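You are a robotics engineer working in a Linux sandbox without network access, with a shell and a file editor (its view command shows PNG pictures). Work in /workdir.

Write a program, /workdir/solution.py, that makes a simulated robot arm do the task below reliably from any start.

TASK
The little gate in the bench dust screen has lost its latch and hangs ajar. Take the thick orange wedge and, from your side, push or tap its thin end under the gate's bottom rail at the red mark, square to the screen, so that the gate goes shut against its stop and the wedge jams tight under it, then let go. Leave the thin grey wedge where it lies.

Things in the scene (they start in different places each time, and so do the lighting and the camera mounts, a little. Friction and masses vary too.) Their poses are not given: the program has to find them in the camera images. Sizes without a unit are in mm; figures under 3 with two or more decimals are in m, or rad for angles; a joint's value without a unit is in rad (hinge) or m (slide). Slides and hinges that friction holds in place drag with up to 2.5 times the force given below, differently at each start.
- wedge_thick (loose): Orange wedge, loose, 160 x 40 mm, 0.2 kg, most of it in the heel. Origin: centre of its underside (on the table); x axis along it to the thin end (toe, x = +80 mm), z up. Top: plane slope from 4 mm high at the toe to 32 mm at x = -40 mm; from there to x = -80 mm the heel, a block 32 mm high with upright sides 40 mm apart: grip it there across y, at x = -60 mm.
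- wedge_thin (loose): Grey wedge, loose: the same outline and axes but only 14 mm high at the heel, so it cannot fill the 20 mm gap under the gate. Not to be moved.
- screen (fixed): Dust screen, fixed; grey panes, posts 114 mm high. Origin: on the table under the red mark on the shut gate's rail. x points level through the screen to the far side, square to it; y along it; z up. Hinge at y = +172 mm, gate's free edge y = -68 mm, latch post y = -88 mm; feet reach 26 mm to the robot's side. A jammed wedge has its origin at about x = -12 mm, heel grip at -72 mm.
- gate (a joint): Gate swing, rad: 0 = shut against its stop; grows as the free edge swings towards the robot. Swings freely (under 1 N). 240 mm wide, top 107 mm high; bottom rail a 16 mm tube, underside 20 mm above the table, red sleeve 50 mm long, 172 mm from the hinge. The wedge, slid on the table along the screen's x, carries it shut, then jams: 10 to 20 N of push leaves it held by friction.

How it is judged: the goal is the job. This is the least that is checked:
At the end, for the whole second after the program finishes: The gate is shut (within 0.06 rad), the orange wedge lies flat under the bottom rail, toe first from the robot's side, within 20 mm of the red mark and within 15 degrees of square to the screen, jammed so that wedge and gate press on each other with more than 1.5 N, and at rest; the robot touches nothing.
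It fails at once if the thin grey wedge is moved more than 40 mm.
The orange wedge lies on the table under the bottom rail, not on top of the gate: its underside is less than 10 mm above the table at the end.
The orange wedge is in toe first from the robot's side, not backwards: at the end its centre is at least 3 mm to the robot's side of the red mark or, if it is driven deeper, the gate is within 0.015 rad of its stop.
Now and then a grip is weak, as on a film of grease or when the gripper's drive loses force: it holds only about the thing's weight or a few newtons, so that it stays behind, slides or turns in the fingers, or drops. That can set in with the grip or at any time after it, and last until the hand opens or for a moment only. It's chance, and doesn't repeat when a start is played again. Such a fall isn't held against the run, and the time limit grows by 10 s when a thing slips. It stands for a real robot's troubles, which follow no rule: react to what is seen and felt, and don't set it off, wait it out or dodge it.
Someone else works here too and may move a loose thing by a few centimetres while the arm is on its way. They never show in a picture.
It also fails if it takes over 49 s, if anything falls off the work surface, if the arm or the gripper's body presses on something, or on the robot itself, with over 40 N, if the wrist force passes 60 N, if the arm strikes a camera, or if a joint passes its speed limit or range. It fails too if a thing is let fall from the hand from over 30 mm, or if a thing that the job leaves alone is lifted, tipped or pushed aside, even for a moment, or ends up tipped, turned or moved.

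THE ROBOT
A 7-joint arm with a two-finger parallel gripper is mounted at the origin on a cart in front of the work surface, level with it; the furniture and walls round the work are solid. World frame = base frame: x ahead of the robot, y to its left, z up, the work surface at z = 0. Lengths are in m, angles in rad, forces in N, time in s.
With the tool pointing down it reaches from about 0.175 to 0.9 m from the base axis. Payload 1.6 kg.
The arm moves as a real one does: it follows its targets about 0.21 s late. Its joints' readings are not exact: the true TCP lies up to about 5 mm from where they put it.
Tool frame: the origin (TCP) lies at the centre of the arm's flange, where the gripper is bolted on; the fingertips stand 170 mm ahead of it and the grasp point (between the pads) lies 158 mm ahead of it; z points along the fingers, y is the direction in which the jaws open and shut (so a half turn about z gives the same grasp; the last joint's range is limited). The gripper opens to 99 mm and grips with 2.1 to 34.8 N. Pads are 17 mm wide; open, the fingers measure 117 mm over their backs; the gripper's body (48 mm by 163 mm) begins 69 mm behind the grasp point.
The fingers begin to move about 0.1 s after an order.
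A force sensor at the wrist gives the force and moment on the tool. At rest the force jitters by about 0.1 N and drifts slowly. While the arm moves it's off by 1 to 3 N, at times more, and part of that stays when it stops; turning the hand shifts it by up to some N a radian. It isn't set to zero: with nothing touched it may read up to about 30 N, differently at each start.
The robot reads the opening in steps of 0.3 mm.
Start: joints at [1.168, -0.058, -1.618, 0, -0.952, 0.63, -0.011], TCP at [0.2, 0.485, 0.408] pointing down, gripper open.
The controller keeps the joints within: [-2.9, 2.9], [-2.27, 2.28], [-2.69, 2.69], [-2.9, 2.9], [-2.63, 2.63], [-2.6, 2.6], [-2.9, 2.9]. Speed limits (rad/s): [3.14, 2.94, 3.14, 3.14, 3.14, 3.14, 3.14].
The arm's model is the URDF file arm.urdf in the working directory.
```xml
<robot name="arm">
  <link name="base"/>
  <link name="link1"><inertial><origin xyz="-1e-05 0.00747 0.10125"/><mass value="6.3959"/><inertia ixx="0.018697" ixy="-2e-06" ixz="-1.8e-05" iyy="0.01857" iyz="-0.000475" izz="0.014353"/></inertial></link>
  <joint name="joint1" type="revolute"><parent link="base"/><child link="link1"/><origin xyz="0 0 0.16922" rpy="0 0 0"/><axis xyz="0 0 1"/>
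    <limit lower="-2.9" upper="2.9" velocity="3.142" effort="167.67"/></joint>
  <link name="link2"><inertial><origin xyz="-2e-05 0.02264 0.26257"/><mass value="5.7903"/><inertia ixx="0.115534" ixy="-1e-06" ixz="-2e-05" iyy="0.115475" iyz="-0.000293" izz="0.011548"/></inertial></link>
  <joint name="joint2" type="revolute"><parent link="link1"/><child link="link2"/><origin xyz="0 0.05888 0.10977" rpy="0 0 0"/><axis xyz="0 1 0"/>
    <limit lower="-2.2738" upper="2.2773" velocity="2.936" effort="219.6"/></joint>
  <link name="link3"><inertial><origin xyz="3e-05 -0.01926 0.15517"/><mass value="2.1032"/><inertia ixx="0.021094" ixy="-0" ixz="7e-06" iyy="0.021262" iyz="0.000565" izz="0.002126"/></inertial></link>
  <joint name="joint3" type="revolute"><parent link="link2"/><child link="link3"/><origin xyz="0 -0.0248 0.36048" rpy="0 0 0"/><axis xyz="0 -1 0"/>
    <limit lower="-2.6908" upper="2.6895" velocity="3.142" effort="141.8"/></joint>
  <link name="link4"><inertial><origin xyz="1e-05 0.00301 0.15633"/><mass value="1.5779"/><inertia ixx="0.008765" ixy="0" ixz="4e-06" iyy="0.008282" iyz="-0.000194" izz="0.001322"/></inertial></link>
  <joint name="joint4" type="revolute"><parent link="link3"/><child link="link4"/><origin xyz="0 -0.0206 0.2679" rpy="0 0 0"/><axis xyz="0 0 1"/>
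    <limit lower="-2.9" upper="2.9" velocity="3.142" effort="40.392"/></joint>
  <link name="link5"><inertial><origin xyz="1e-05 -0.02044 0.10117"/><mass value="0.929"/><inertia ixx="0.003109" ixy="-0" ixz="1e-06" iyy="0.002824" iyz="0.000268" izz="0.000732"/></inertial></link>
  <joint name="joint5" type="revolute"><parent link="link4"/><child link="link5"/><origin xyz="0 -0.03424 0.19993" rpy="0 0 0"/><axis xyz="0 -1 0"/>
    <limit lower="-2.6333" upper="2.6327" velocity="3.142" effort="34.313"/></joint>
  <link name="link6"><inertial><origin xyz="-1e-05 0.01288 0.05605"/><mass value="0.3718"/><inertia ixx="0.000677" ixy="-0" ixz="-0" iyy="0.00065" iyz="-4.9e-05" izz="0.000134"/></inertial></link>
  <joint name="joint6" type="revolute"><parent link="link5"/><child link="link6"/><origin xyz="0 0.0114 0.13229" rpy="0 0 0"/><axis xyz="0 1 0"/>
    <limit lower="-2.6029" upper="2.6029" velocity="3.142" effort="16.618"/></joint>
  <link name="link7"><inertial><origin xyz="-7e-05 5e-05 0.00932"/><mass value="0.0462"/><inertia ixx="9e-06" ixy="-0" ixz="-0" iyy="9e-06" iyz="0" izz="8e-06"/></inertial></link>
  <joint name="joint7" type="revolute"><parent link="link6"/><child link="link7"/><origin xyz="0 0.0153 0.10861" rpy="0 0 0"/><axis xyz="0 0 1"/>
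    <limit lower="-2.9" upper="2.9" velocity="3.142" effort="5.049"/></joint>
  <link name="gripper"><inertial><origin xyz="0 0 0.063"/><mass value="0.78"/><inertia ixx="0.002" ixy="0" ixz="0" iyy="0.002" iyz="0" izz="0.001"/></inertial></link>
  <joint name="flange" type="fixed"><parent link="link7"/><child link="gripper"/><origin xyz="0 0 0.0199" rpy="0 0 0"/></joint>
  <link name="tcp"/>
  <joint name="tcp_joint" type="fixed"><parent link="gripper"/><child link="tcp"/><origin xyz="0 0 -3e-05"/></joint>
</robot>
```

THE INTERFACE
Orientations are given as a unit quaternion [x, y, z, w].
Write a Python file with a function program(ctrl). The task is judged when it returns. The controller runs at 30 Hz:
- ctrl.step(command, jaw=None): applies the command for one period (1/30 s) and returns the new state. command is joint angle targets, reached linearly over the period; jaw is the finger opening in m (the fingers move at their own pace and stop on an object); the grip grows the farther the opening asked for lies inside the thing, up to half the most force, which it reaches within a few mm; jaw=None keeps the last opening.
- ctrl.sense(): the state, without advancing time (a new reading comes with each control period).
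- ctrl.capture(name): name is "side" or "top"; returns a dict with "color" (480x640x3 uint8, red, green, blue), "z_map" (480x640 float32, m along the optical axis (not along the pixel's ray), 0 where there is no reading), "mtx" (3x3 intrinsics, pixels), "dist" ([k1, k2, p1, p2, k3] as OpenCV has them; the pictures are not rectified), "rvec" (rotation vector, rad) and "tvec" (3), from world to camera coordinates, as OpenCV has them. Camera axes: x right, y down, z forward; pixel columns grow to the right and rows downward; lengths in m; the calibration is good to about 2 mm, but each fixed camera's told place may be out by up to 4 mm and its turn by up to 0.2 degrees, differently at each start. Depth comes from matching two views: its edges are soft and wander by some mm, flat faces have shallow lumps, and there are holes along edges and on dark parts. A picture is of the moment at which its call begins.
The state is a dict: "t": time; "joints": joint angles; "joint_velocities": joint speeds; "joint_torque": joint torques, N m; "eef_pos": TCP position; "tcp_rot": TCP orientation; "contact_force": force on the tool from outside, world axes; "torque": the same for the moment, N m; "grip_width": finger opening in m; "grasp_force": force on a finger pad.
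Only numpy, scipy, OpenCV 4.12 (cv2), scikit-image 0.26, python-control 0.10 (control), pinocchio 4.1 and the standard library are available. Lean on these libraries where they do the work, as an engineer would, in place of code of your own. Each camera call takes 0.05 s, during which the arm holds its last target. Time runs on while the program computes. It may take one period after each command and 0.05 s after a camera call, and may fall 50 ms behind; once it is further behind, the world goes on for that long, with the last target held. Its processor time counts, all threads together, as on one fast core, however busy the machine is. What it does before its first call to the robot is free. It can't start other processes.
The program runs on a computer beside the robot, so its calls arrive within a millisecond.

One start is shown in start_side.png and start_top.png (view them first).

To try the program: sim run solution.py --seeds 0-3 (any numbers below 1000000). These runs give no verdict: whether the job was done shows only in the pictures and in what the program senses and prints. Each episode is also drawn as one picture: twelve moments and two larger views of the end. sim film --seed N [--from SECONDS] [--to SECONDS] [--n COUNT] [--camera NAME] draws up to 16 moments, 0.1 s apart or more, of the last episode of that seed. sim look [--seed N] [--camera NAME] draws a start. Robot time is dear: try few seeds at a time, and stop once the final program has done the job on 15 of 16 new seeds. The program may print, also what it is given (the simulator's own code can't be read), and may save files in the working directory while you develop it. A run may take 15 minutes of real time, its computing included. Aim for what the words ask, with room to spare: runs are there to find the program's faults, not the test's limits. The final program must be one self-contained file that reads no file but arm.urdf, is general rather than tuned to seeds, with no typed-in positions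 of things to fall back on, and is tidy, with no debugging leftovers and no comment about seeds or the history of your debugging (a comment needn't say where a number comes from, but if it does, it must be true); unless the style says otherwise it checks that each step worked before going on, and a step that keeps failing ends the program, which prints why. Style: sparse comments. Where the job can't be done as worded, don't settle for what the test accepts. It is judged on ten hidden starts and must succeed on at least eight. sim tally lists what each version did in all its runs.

View /workdir/start_side.png

View /workdir/start_top.png

```bash
cd /workdir; ls -la; sim --help; sim run --help; nproc; python3 -V
```

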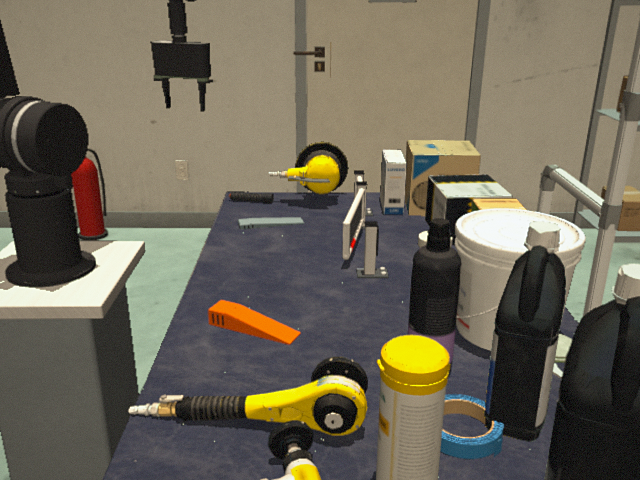

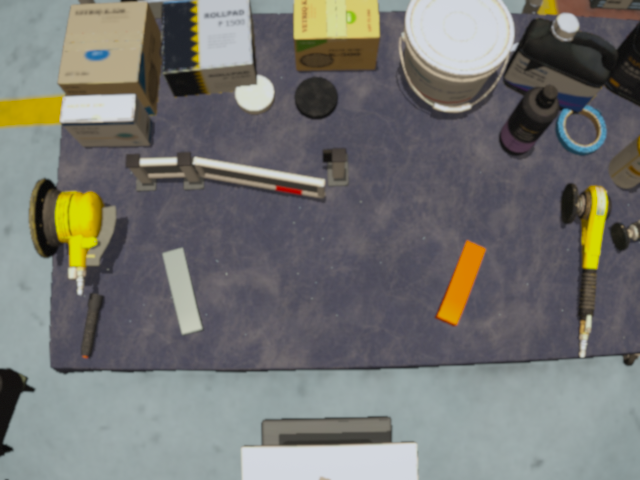

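```text
total 844
drwxr-xr-x  3 agent agent   4096 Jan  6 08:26 .
drwxr-xr-x 23 root  root    4096 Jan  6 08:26 ..
-rw-r--r--  1 agent agent   3471 Jan  1  1970 arm.urdf
drwxr-xr-x  2 agent agent   4096 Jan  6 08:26 pics
-rw-r--r--  1 agent agent 538743 Jan  1  1970 start_side.png
-rw-r--r--  1 agent agent 304127 Jan  1  1970 start_top.png
usage: sim [-h] {run,look,film,tally} ...

positional arguments:
  {run,look,film,tally}

options:
  -h, --help            show this help message and exit
usage: sim run [-h] [--seeds SEEDS] [--film] program

positional arguments:
  program

options:
  -h, --help     show this help message and exit
  --seeds SEEDS
  --film
4
Python 3.13.15
```

```bash
cd /workdir; mkdir -p dev data; cat > dev/cap.py <<'E'
import numpy as np, pickle, glob
def program(ctrl):
    s=ctrl.sense()
    d={n:[ctrl.capture(n) for _ in range(2)] for n in ("top","side")}
    d['s']=s
    k=len(glob.glob('/workdir/data/s*.pkl'))
    import os,time
    name='/workdir/data/s_%08d.pkl'%(int(abs(d['top'][0]['tvec'][0])*1e7))
    pickle.dump(d,open(name,'wb'))
    print(name,s)
    for n in ("top","side"):
        print({k:v for k,v in d[n][0].items() if k not in('color','z_map')})
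E
sim run dev/cap.py --seeds 0-5; ls data pics; sim look --help; sim film --help
```

```text
seed 0: ran (1.67 s, 0.17 s of it while the program computed)
  peaks (forces smoothed over 0.04 s; joint_speed as a share of its limit): {'wrist_N': 0.02, 'joint_speed': 0.0}
  printed:
    /workdir/data/s_00214697.pkl {'t': 0.0, 'joints': array([ 1.16767207e+00, -5.76068449e-02, -1.61843596e+00,  7.45984474e-05,
           -9.51951014e-01,  6.29736376e-01, -1.12468695e-02]), 'joint_velocities': array([-5.52880495e-04, -3.06648597e-04, -6.25405873e-04, -3.10650909e-05,
            2.53519486e-04,  7.59542944e-04,  2.31319727e-04]), 'joint_torque': array([-5.88669756e-02, -2.04895162e+01,  2.11337311e+01, -5.75495272e-01,
            1.50699460e+00, -6.56439412e-03,  5.65504368e-02]), 'eef_pos': array([0.20037406, 0.48501796, 0.40806797]), 'tcp_rot': array([-5.55912058e-01,  8.31240982e-01, -2.21221072e-04, -4.07219337e-04]), 'contact_force': array([ 2.82066246,  5.27412524, -8.82477024]), 'torque': array([ 0.2308219 , -0.02871012,  0.05522778]), 'grasp_force': 0.0, 'grip_width': 0.099161}
    {'mtx': array([[723.27075254,   0.        , 321.96574645],
           [  0.        , 723.27075254, 223.75213496],
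           [  0.        ,   0.        ,   1.        ]]), 'dist': array([-0.28202909,  0.        ,  0.        ,  0.        ,  0.        ]), 'rvec': array([ 2.10319966, -2.10856126,  0.23410867]), 'tvec': array([0.02146979, 0.55524452, 1.22732259])}
    {'mtx': array([[629.52721568,   0.        , 320.36591748],
           [  0.        , 629.52721568, 241.8605833 ],
           [  0.        ,   0.        ,   1.        ]]), 'dist': array([0.05865325, 0.        , 0.        , 0.        , 0.        ]), 'rvec': array([ 1.96305807, -0.03149817, -0.00696125]), 'tvec': array([-0.54263999,  0.04878121,  1.3214495 ])}
seed 1: ran (1.69 s, 0.19 s of it while the program computed)
  peaks (forces smoothed over 0.04 s; joint_speed as a share of its limit): {'wrist_N': 0.02, 'joint_speed': 0.0}
  printed:
    /workdir/data/s_00104447.pkl {'t': 0.0, 'joints': array([ 1.16770623e+00, -5.75755434e-02, -1.61848359e+00,  4.06007686e-05,
           -9.51941366e-01,  6.29826718e-01, -1.13143795e-02]), 'joint_velocities': array([-4.46282791e-04, -3.59285964e-05,  7.65368208e-04,  5.99561697e-04,
            3.45023674e-04,  2.06217639e-04,  4.40164059e-04]), 'joint_torque': array([-5.06189428e-02, -2.04281430e+01,  2.11632355e+01, -5.02437346e-01,
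            1.56166507e+00,  1.70072134e-02,  5.55894976e-02]), 'eef_pos': array([0.20035849, 0.48500667, 0.40802658]), 'tcp_rot': array([-5.55954142e-01,  8.31212788e-01, -2.79068514e-04, -4.64773448e-04]), 'contact_force': array([ 0.74474021, -5.13292053, -2.27841782]), 'torque': array([ 0.00520427, -0.03381319,  0.06544345]), 'grasp_force': 0.0, 'grip_width': 0.099161}
    {'mtx': array([[723.27075254,   0.        , 321.96574645],
           [  0.        , 723.27075254, 223.75213496],
           [  0.        ,   0.        ,   1.        ]]), 'dist': array([-0.28202909,  0.        ,  0.        ,  0.        ,  0.        ]), 'rvec': array([ 2.10172784, -2.14120182,  0.21447955]), 'tvec': array([0.01044478, 0.52644145, 1.23735851])}
    {'mtx': array([[629.52721568,   0.        , 320.36591748],
           [  0.        , 629.52721568, 241.8605833 ],
           [  0.        ,   0.        ,   1.        ]]), 'dist': array([0.05865325, 0.        , 0.        , 0.        , 0.        ]), 'rvec': array([ 1.99575617, -0.00704761, -0.00914742]), 'tvec': array([-0.54359475,  0.01995341,  1.33372217])}
seed 2: ran (1.67 s, 0.17 s of it while the program computed)
  peaks (forces smoothed over 0.04 s; joint_speed as a share of its limit): {'wrist_N': 0.02, 'joint_speed': 0.0}
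  printed:
    /workdir/data/s_00208628.pkl {'t': 0.0, 'joints': array([ 1.16775220e+00, -5.75743743e-02, -1.61846162e+00,  7.14133898e-05,
           -9.51978526e-01,  6.29854120e-01, -1.12916172e-02]), 'joint_velocities': array([ 0.0006305 ,  0.00025492,  0.00041517, -0.0005625 ,  0.00025504,
           -0.00016573,  0.00021483]), 'joint_torque': array([-5.99741716e-02, -2.04844766e+01,  2.10715084e+01, -5.76164709e-01,
            1.52380845e+00, -2.39908259e-03, -9.83437930e-03]), 'eef_pos': array([0.20032673, 0.48501225, 0.40803484]), 'tcp_rot': array([-5.55963916e-01,  8.31206235e-01, -2.78142752e-04, -4.91507999e-04]), 'contact_force': array([-0.21220955, -1.86968036, -7.60110746]), 'torque': array([-0.0396351 , -0.10115209,  0.02499005]), 'grasp_force': 0.0, 'grip_width': 0.099161}
    {'mtx': array([[723.27075254,   0.        , 321.96574645],
           [  0.        , 723.27075254, 223.75213496],
           [  0.        ,   0.        ,   1.        ]]), 'dist': array([-0.28202909,  0.        ,  0.        ,  0.        ,  0.        ]), 'rvec': array([ 2.07993304, -2.13281003,  0.22055301]), 'tvec': array([0.02086288, 0.53928513, 1.25675377])}
    {'mtx': array([[629.52721568,   0.        , 320.36591748],
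           [  0.        , 629.52721568, 241.8605833 ],
           [  0.        ,   0.        ,   1.        ]]), 'dist': array([0.05865325, 0.        , 0.        , 0.        , 0.        ]), 'rvec': array([ 1.96104601, -0.02210841, -0.00808991]), 'tvec': array([-0.55777968,  0.06458742,  1.33180874])}
seed 3: ran (1.62 s, 0.12 s of it while the program computed)
  peaks (forces smoothed over 0.04 s; joint_speed as a share of its limit): {'wrist_N': 0.02, 'joint_speed': 0.0}
  printed:
    /workdir/data/s_00010863.pkl {'t': 0.0, 'joints': array([ 1.16771907e+00, -5.75805199e-02, -1.61849574e+00,  6.75319020e-05,
           -9.51895397e-01,  6.29808721e-01, -1.12808471e-02]), 'joint_velocities': array([ 2.49990405e-04,  3.98789280e-04, -1.65546588e-04, -3.92777267e-04,
           -9.81335782e-05, -7.90649085e-04,  1.19767020e-04]), 'joint_torque': array([ 2.33562085e-03, -2.04582681e+01,  2.11035506e+01, -6.32213950e-01,
            1.52221285e+00,  3.32234612e-02,  6.83983463e-02]), 'eef_pos': array([0.20035021, 0.48502066, 0.40802593]), 'tcp_rot': array([-5.55945668e-01,  8.31218473e-01, -2.52282983e-04, -4.48344593e-04]), 'contact_force': array([2.52132215, 0.06422626, 0.3807095 ]), 'torque': array([-0.00347314, -0.03296573,  0.01309047]), 'grasp_force': 0.0, 'grip_width': 0.099161}
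    {'mtx': array([[723.27075254,   0.        , 321.96574645],
           [  0.        , 723.27075254, 223.75213496],
           [  0.        ,   0.        ,   1.        ]]), 'dist': array([-0.28202909,  0.        ,  0.        ,  0.        ,  0.        ]), 'rvec': array([ 2.13355017, -2.09437796,  0.21236135]), 'tvec': array([-1.08634996e-03,  5.39634723e-01,  1.25511335e+00])}
    {'mtx': array([[629.52721568,   0.        , 320.36591748],
           [  0.        , 629.52721568, 241.8605833 ],
           [  0.        ,   0.        ,   1.        ]]), 'dist': array([0.05865325, 0.        , 0.        , 0.        , 0.        ]), 'rvec': array([1.97867457, 0.00627265, 0.03243419]), 'tvec': array([-0.55722949,  0.01492878,  1.32593734])}
seed 4: ran (1.5 s)
  peaks (forces smoothed over 0.04 s; joint_speed as a share of its limit): {'wrist_N': 0.02, 'joint_speed': 0.0}
  printed:
    /workdir/data/s_00367259.pkl {'t': 0.0, 'joints': array([ 1.16771428e+00, -5.75741054e-02, -1.61847127e+00,  9.49187329e-05,
           -9.51934241e-01,  6.29806393e-01, -1.13549656e-02]), 'joint_velocities': array([-3.46798685e-05, -3.28459029e-04, -3.56350731e-04,  1.40856100e-04,
            1.81446551e-04, -4.93131475e-04,  1.17876971e-04]), 'joint_torque': array([ -0.03794933, -20.53414622,  21.08112287,  -0.56490958,
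             1.49429343,   0.07839748,  -0.02470203]), 'eef_pos': array([0.20034566, 0.48502005, 0.40803269]), 'tcp_rot': array([-5.55974595e-01,  8.31199118e-01, -2.45842857e-04, -4.63567962e-04]), 'contact_force': array([-6.35933767, -0.59953009, -1.88471968]), 'torque': array([-0.03273061,  0.18409828,  0.08057369]), 'grasp_force': 0.0, 'grip_width': 0.099161}
    {'mtx': array([[723.27075254,   0.        , 321.96574645],
           [  0.        , 723.27075254, 223.75213496],
           [  0.        ,   0.        ,   1.        ]]), 'dist': array([-0.28202909,  0.        ,  0.        ,  0.        ,  0.        ]), 'rvec': array([ 2.02986922, -2.17740847,  0.23597381]), 'tvec': array([0.03672592, 0.55877749, 1.2202598 ])}
    {'mtx': array([[629.52721568,   0.        , 320.36591748],
           [  0.        , 629.52721568, 241.8605833 ],
           [  0.        ,   0.        ,   1.        ]]), 'dist': array([0.05865325, 0.        , 0.        , 0.        , 0.        ]), 'rvec': array([1.97651086, 0.00569656, 0.02695589]), 'tvec': array([-0.55951995,  0.03263148,  1.32083503])}
seed 5: ran (1.5 s)
  peaks (forces smoothed over 0.04 s; joint_speed as a share of its limit): {'wrist_N': 0.02, 'joint_speed': 0.0}
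  printed:
    /workdir/data/s_00237184.pkl {'t': 0.0, 'joints': array([ 1.16772165e+00, -5.76103215e-02, -1.61848015e+00,  1.54459633e-05,
           -9.51927753e-01,  6.29763477e-01, -1.13653104e-02]), 'joint_velocities': array([-1.81462629e-04, -6.50923462e-04,  1.99982120e-04, -4.24287841e-05,
            2.23184765e-04, -1.26650139e-03, -3.04767101e-04]), 'joint_torque': array([-1.23507273e-02, -2.05490527e+01,  2.11373724e+01, -6.60463671e-01,
            1.48321849e+00, -1.76410165e-02,  8.15959106e-02]), 'eef_pos': array([0.20035947, 0.48501445, 0.40804795]), 'tcp_rot': array([-5.55981624e-01,  8.31194441e-01, -2.58148870e-04, -4.09720376e-04]), 'contact_force': array([ 1.14566313, -6.18114763, -1.23074281]), 'torque': array([-0.38919501, -0.01907682, -0.25575339]), 'grasp_force': 0.0, 'grip_width': 0.099161}
    {'mtx': array([[723.27075254,   0.        , 321.96574645],
           [  0.        , 723.27075254, 223.75213496],
           [  0.        ,   0.        ,   1.        ]]), 'dist': array([-0.28202909,  0.        ,  0.        ,  0.        ,  0.        ]), 'rvec': array([ 2.0646231 , -2.13806344,  0.23910063]), 'tvec': array([0.02371841, 0.54648944, 1.25206362])}
    {'mtx': array([[629.52721568,   0.        , 320.36591748],
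           [  0.        , 629.52721568, 241.8605833 ],
           [  0.        ,   0.        ,   1.        ]]), 'dist': array([0.05865325, 0.        , 0.        , 0.        , 0.        ]), 'rvec': array([ 1.9636438 , -0.00544721, -0.02293474]), 'tvec': array([-0.54132924,  0.04779109,  1.34167027])}
6 run
data:
s_00010863.pkl
s_00104447.pkl
s_00208628.pkl
s_00214697.pkl
s_00237184.pkl
s_00367259.pkl

pics:
usage: sim look [-h] [--seed SEED] [--camera CAMERA]

options:
  -h, --help       show this help message and exit
  --seed SEED
  --camera CAMERA
usage: sim film [-h] [--seed SEED] [--from START] [--to STOP] [--n N]
                [--camera CAMERA]

options:
  -h, --help       show this help message and exit
  --seed SEED
  --from START
  --to STOP
  --n N
  --camera CAMERA
```

```bash
cd /workdir; i=0; for n in 00214697 00104447 00208628 00010863 00367259 00237184; do mv data/s_$n.pkl data/seed$i.pkl; i=$((i+1)); done
cat > dev/v.py <<'E'
import numpy as np,pickle,cv2
D=[pickle.load(open(f'data/seed{i}.pkl','rb')) for i in range(6)]
for n in('top','side'):
    im=[d[n][0]['color'][...,::-1] for d in D]
    cv2.imwrite(f'pics/all_{n}.png',np.vstack([np.hstack(im[:3]),np.hstack(im[3:])]))
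    c=D[0][n][0];R=cv2.Rodrigues(c['rvec'])[0];print(-R.T@c['tvec'])
E
python3 dev/v.py
```

View /workdir/pics/all_top.png

View /workdir/pics/all_side.png

```text
[0.27422027 0.02238992 1.31885561]
[ 0.53056788 -1.21250032  0.5398215 ]
```

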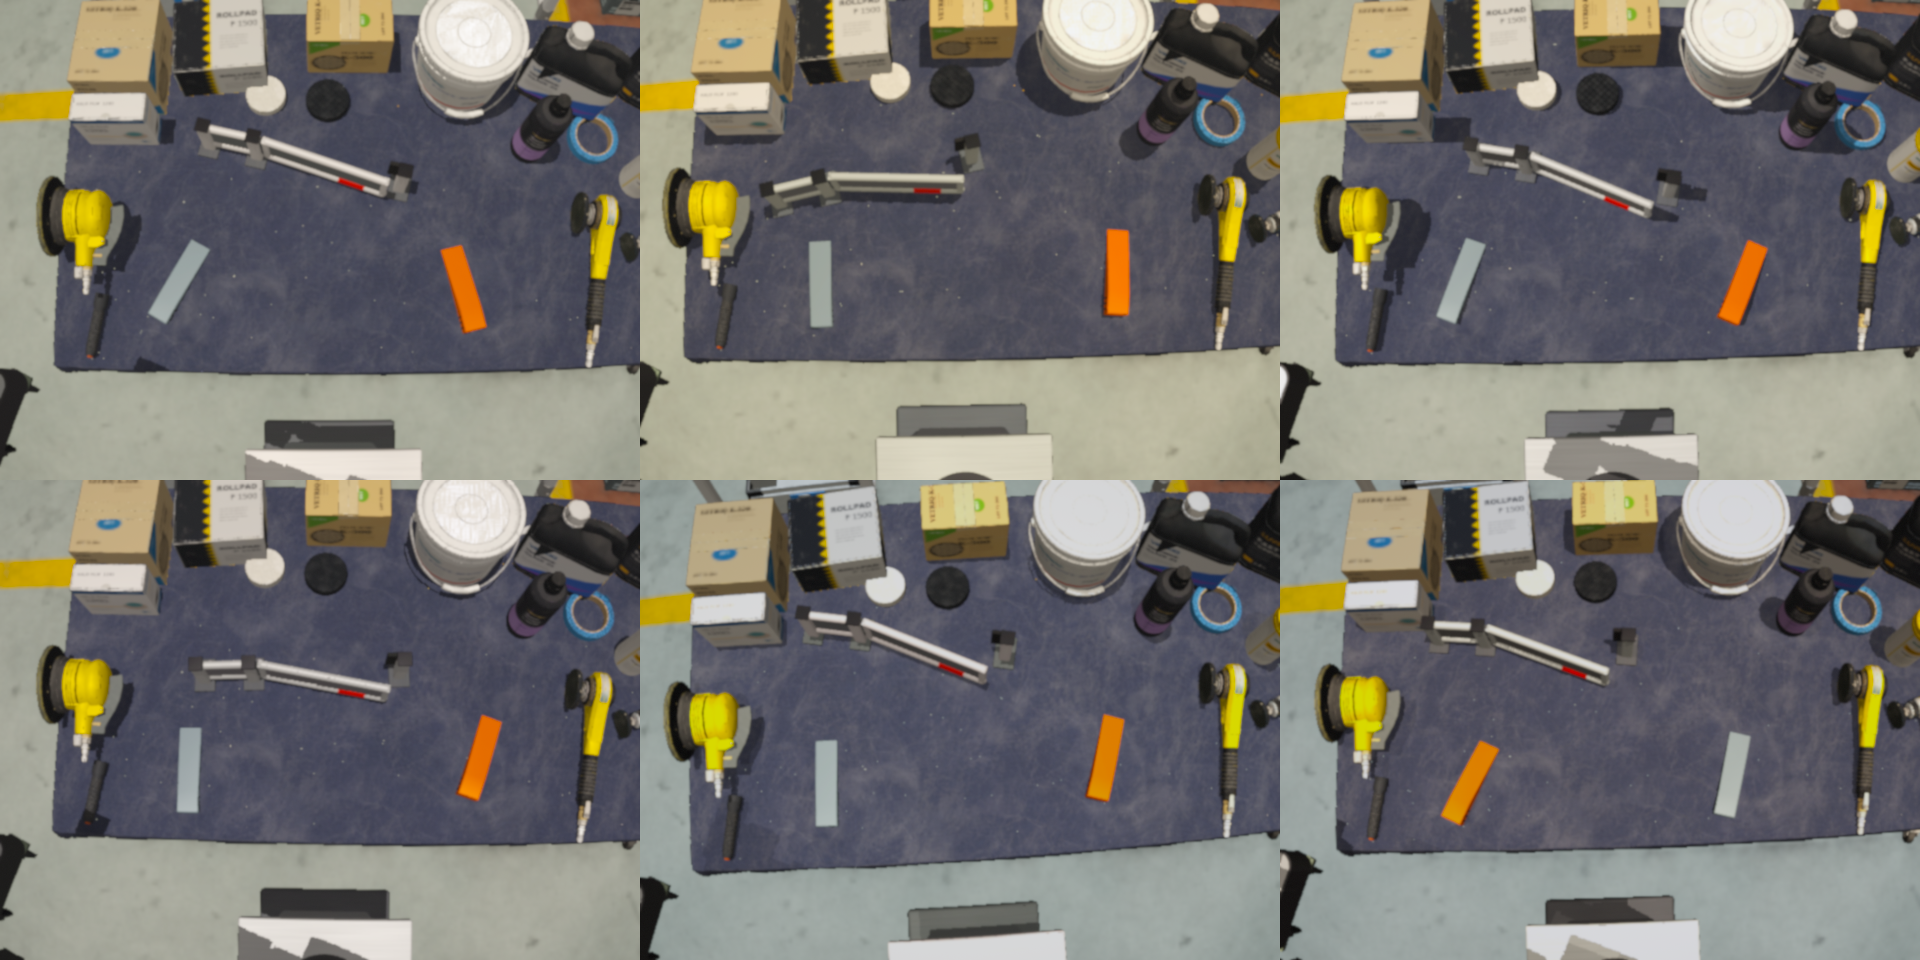

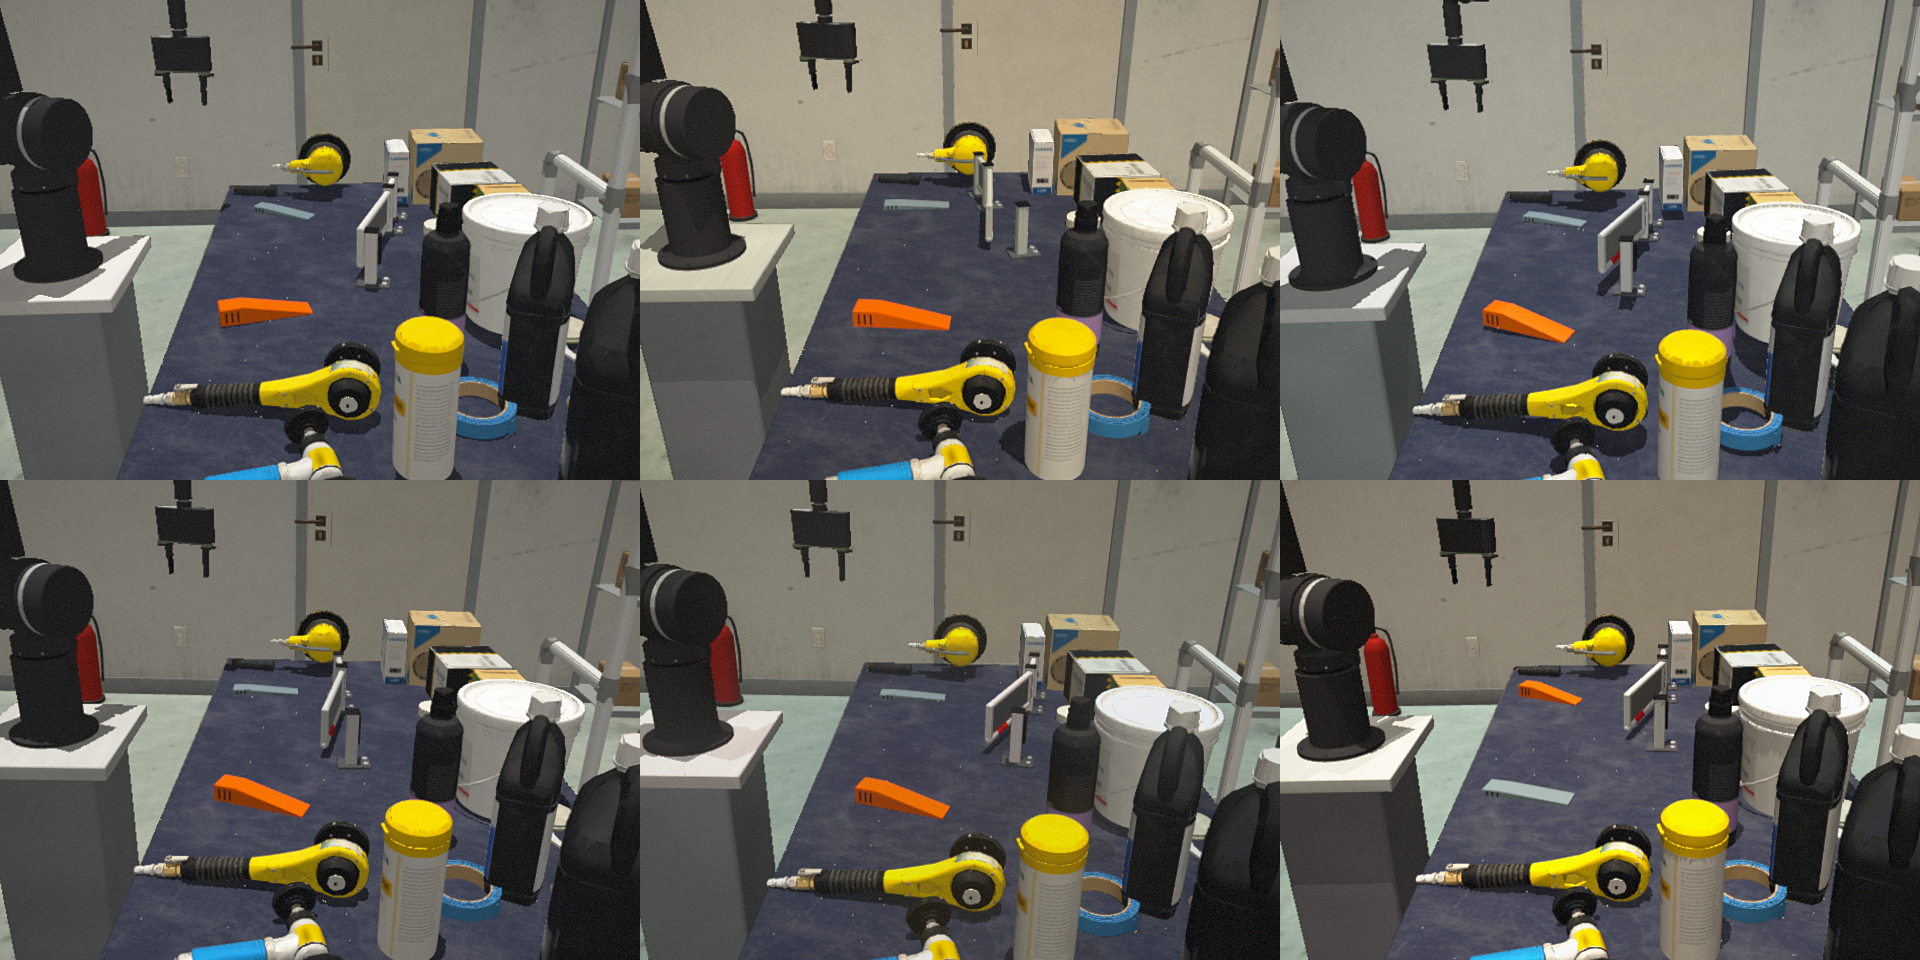

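```bash
cd /workdir; cat > dev/v2.py <<'E'
import numpy as np,pickle,cv2
D=[pickle.load(open(f'data/seed{i}.pkl','rb')) for i in range(6)]
def cloud(c):
    u,v=np.meshgrid(np.arange(640.),np.arange(480.))
    r=cv2.undistortPointsIter(np.stack([u,v],-1).reshape(-1,1,2),c['mtx'],c['dist'],None,None,(3,30,1e-8)).reshape(480,640,2)
    z=c['z_map'];P=np.dstack([r*z[...,None],z]);R=cv2.Rodrigues(c['rvec'])[0]
    return (P-c['tvec'])@R
rows=[]
for d in D[:3]:
    c=d['top'][0];P=cloud(c)
    h=cv2.applyColorMap(np.clip((P[...,2]+.01)/.14*255,0,255).astype('u1'),cv2.COLORMAP_TURBO);h[c['z_map']==0]=0
    rows.append(np.hstack([cv2.resize(a[100:340,110:510],None,fx=2.4,fy=2.4,interpolation=cv2.INTER_NEAREST) for a in (c['color'][...,::-1],h)]))
    t=P[230:340,240:420,2];print(np.median(t),t.std(), (cloud(d['top'][1])-P)[230:340,240:420,2].std())
cv2.imwrite('pics/d.png',np.vstack(rows))
rows=[]
for d in D[:3]:
    c=d['side'][0];P=cloud(c)
    h=cv2.applyColorMap(np.clip((P[...,2]+.01)/.14*255,0,255).astype('u1'),cv2.COLORMAP_TURBO);h[c['z_map']==0]=0
    rows.append(np.hstack([cv2.resize(a[140:350,190:440],None,fx=3,fy=3,interpolation=cv2.INTER_NEAREST) for a in (c['color'][...,::-1],h)]))
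cv2.imwrite('pics/d2.png',np.vstack(rows))
E
python3 dev/v2.py
```

View /workdir/pics/d.png

View /workdir/pics/d2.png

```text
0.005079477203006477 0.08289898907303693 0.11442124326795892
-0.0011639448443853798 0.08258153236621842 0.1188519750067381
0.00451513653378336 0.0822856260317086 0.11581870001823256
```

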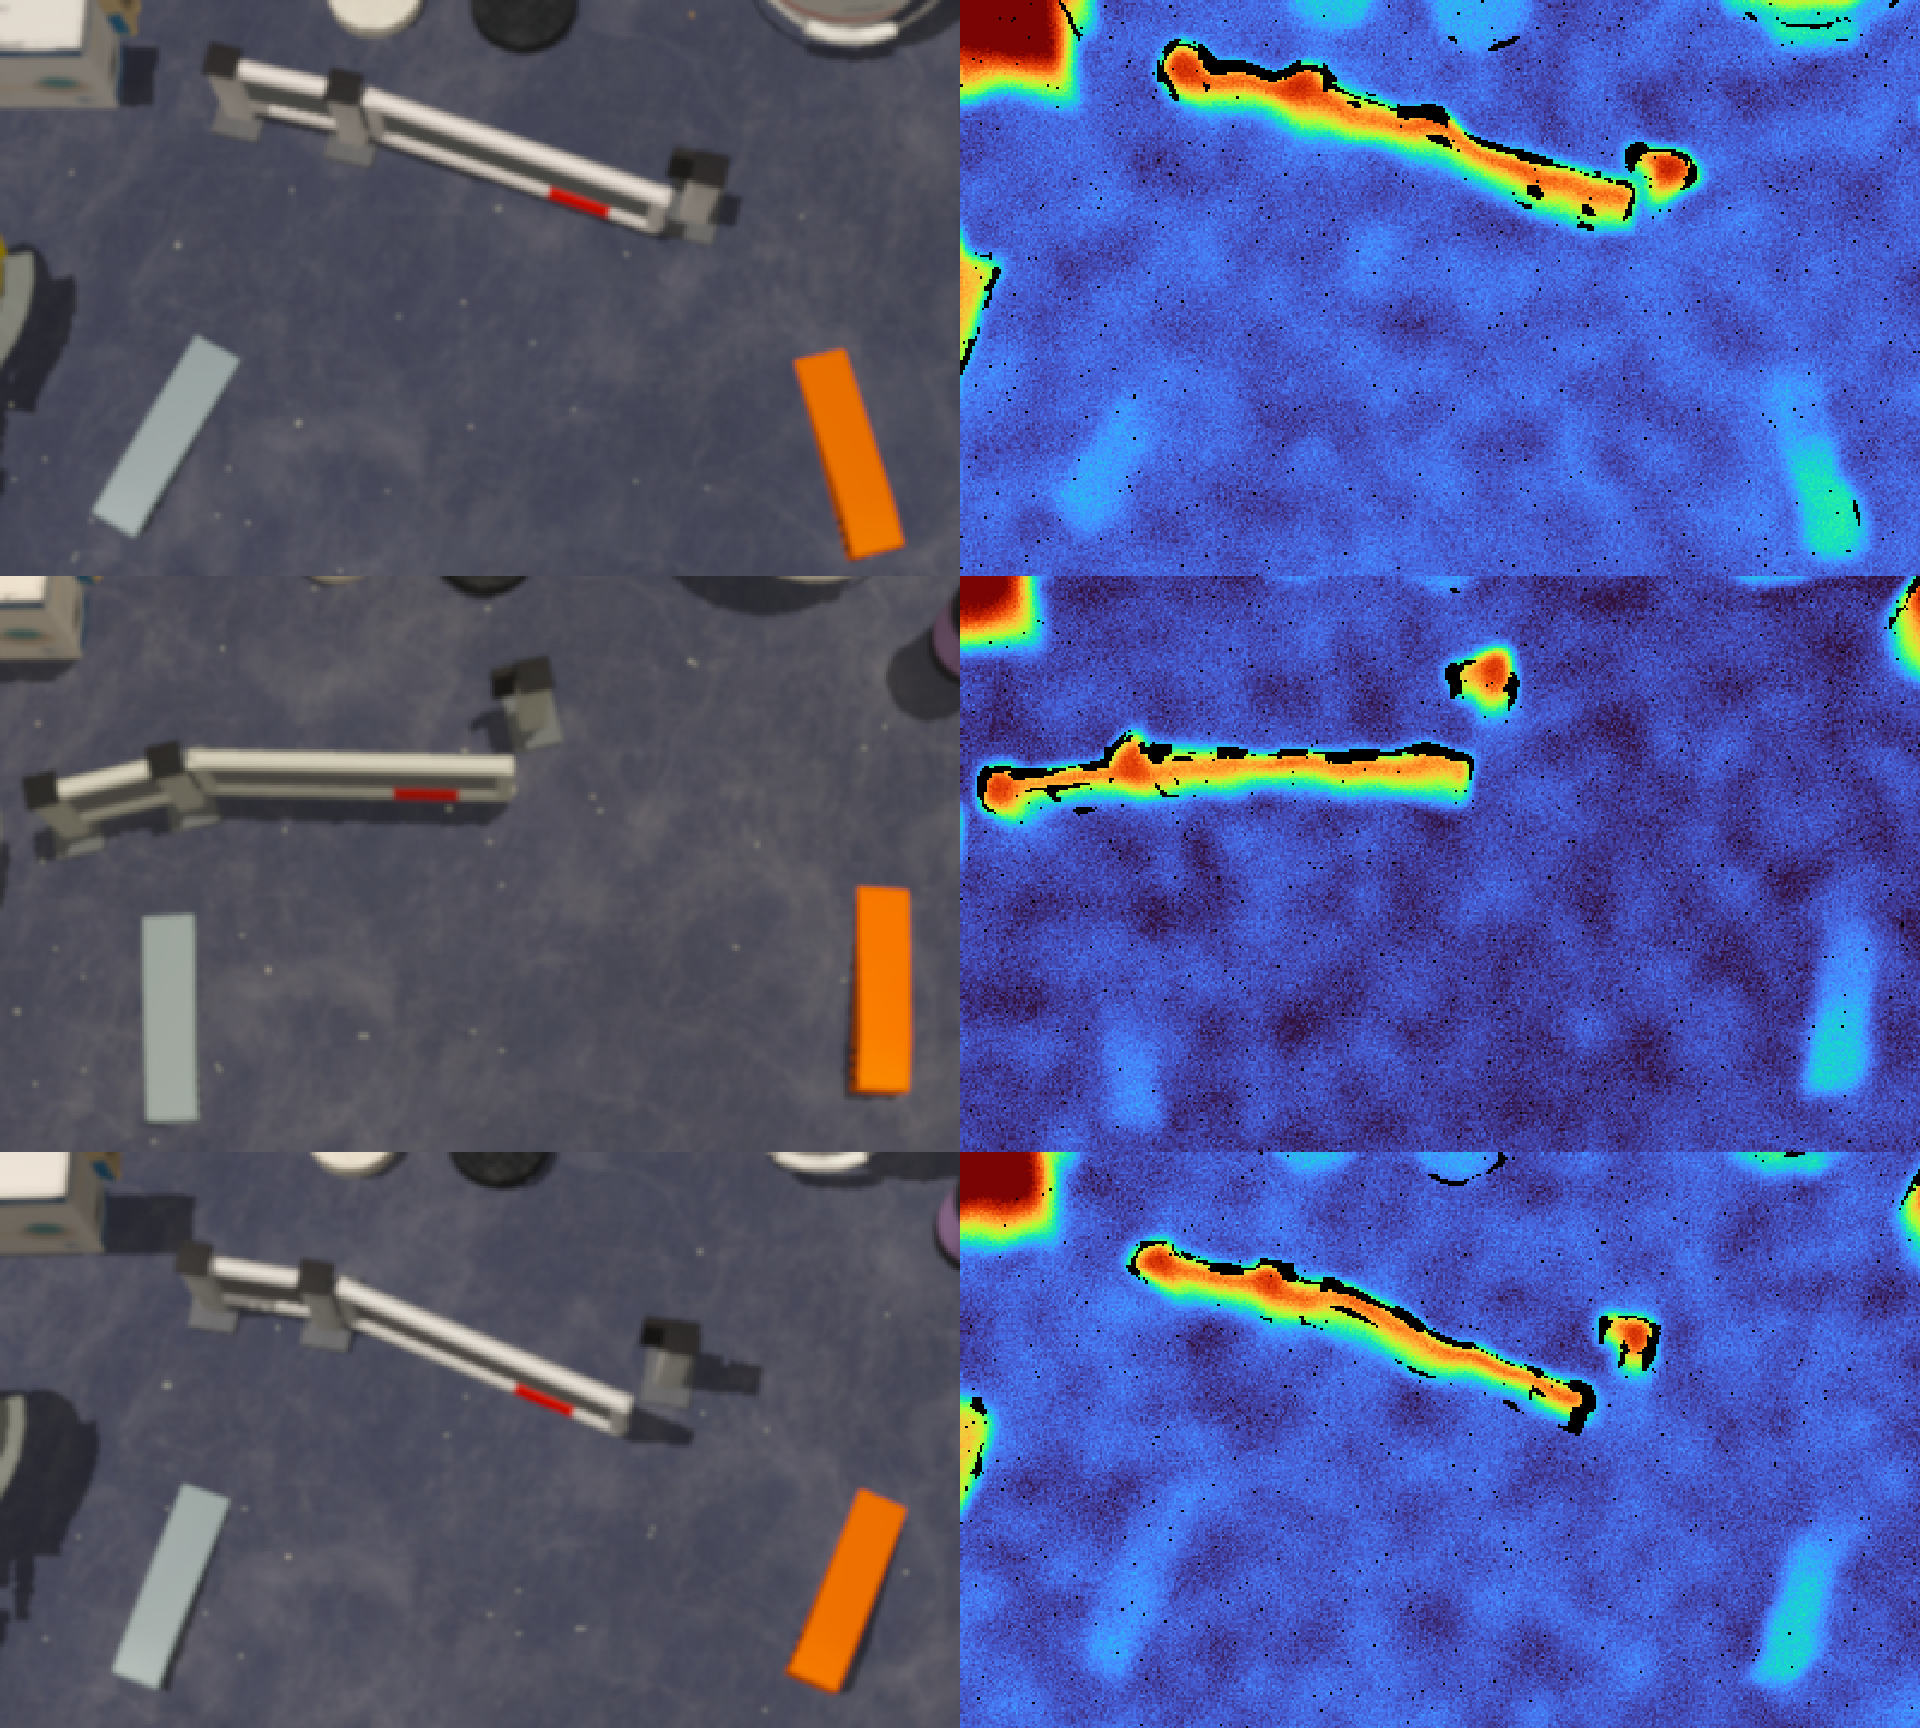

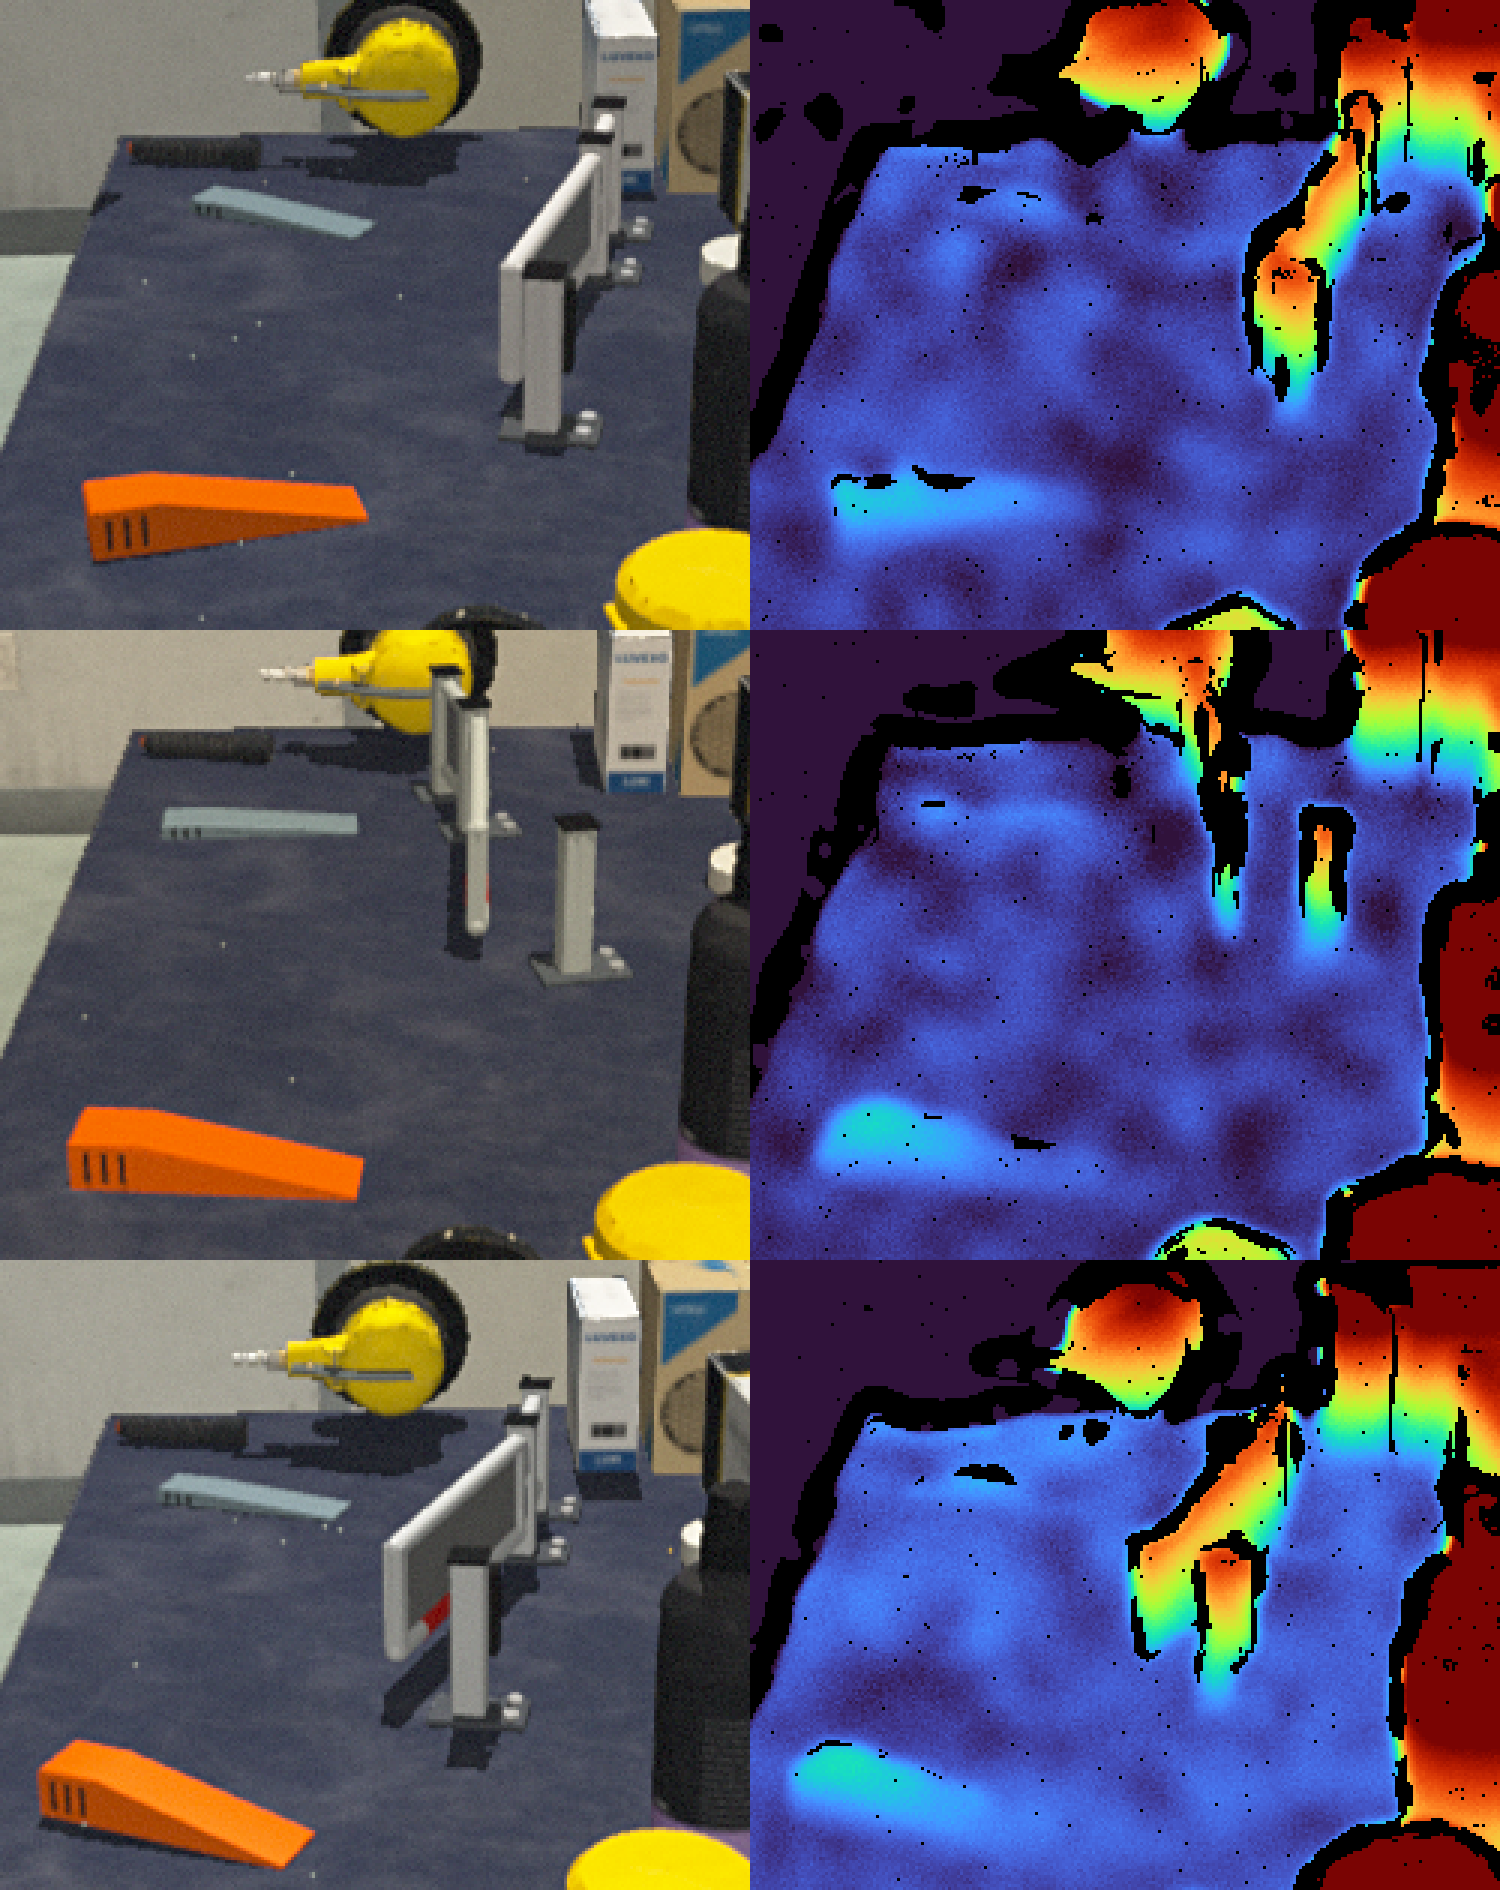

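```bash
cd /workdir; cat > dev/v3.py <<'E'
import numpy as np,pickle,cv2
D=[pickle.load(open(f'data/seed{i}.pkl','rb')) for i in range(6)]
rows=[]
for d in D:
    c=d['top'][0]
    X,Y=np.meshgrid(np.arange(.74,.5,-.0007),np.arange(.45,-.2,-.0007),indexing='ij')
    P=np.stack([X,Y,X*0+.114],-1).reshape(-1,3)
    uv=cv2.projectPoints(P,c['rvec'],c['tvec'],c['mtx'],c['dist'])[0].reshape(*X.shape,2).astype('f4')
    rows.append(cv2.remap(c['color'],uv,None,cv2.INTER_CUBIC)[...,::-1])
    hsv=cv2.cvtColor(c['color'],cv2.COLOR_RGB2HSV)
    for nm in('top','side'):
        hsv=cv2.cvtColor(d[nm][0]['color'],cv2.COLOR_RGB2HSV)[150:350,150:500].reshape(-1,3)
        h=hsv[(hsv[:,1]>170)&(hsv[:,2]>70)]
        print(nm,np.bincount((h[:,0].astype(int)+6)%180)[:36])
cv2.imwrite('pics/d.png',np.vstack([np.hstack(rows[i:i+2]) for i in(0,2,4)]))
E
python3 dev/v3.py
```

View /workdir/pics/d.png

```text
top [  0   0   0   0   6  10  10  28  58  16   0   0   0   0  20  30  37  22
  34  94 983 775]
side [  0   0   0   0   0   0   0   2   0   1   0   3  17  25  32  55  88 249
 534 472 426   0   0   0   0   0   0  14  28 111 415 885 773 912  35   1]
top [   0    0    0    0    1    0   13   12   46   30    0    0    0    4
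   20   27   43   25   71   88  188 1279  260]
side [   0    0    0    0    0    0    0    0    0    3    0    4   21   32
   38   36   60  234  632  961  147    0    0    0    0    0   10   37
   93  226  350  552 1210   63   21    0]
top [   0    0    0    1    4    8    9   18   50   19    0    0    3   10
   25   33   22   25   23   94 1401  270]
side [  0   0   0   0   1   3  15  16  11   4   0   0   4  28  42  54  71 207
 439  94  81 733 253   0   0   0   3   9  15  61 145 724 207 688 382  12]
top [   0    0    0    1    8   10   10   66   24    0    0    0    0    2
   20   30   20   29   28   61 1118  239  143  145]
side [   0    0    0    0    3    7   10    7    7    5    2    1    9   17
   34   53  118  297  375  321  816    9    0    0    0    0    2   16
   64  114  289  734  325 1192   61    4]
top [   0    0    0    0    7   10   10   61   29    0    0    0    0    3
    5    9   10   11   23   40   49   54   56 1026  328  143  128]
side [  0   0   0   0   1   4  16  22   6   3   2   4  11  13  55 188 312 243
 133 210 866  16   0   0   0   0   0   8  14  73 456 404  63 206 529  67]
top [  0   0   0   1   4  10  43  22  42   6   0   0   0   4  10   5  17  15
  31  38  45  50  57 566 696 144 185  45]
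side [   0    0    0    1    1    5    9   18   12    6    3    2    1    6
   24   42   85  185   69   30   34   26  285   43    0    2    9   15
   66  186  479  192  123  151  164 1225]
```

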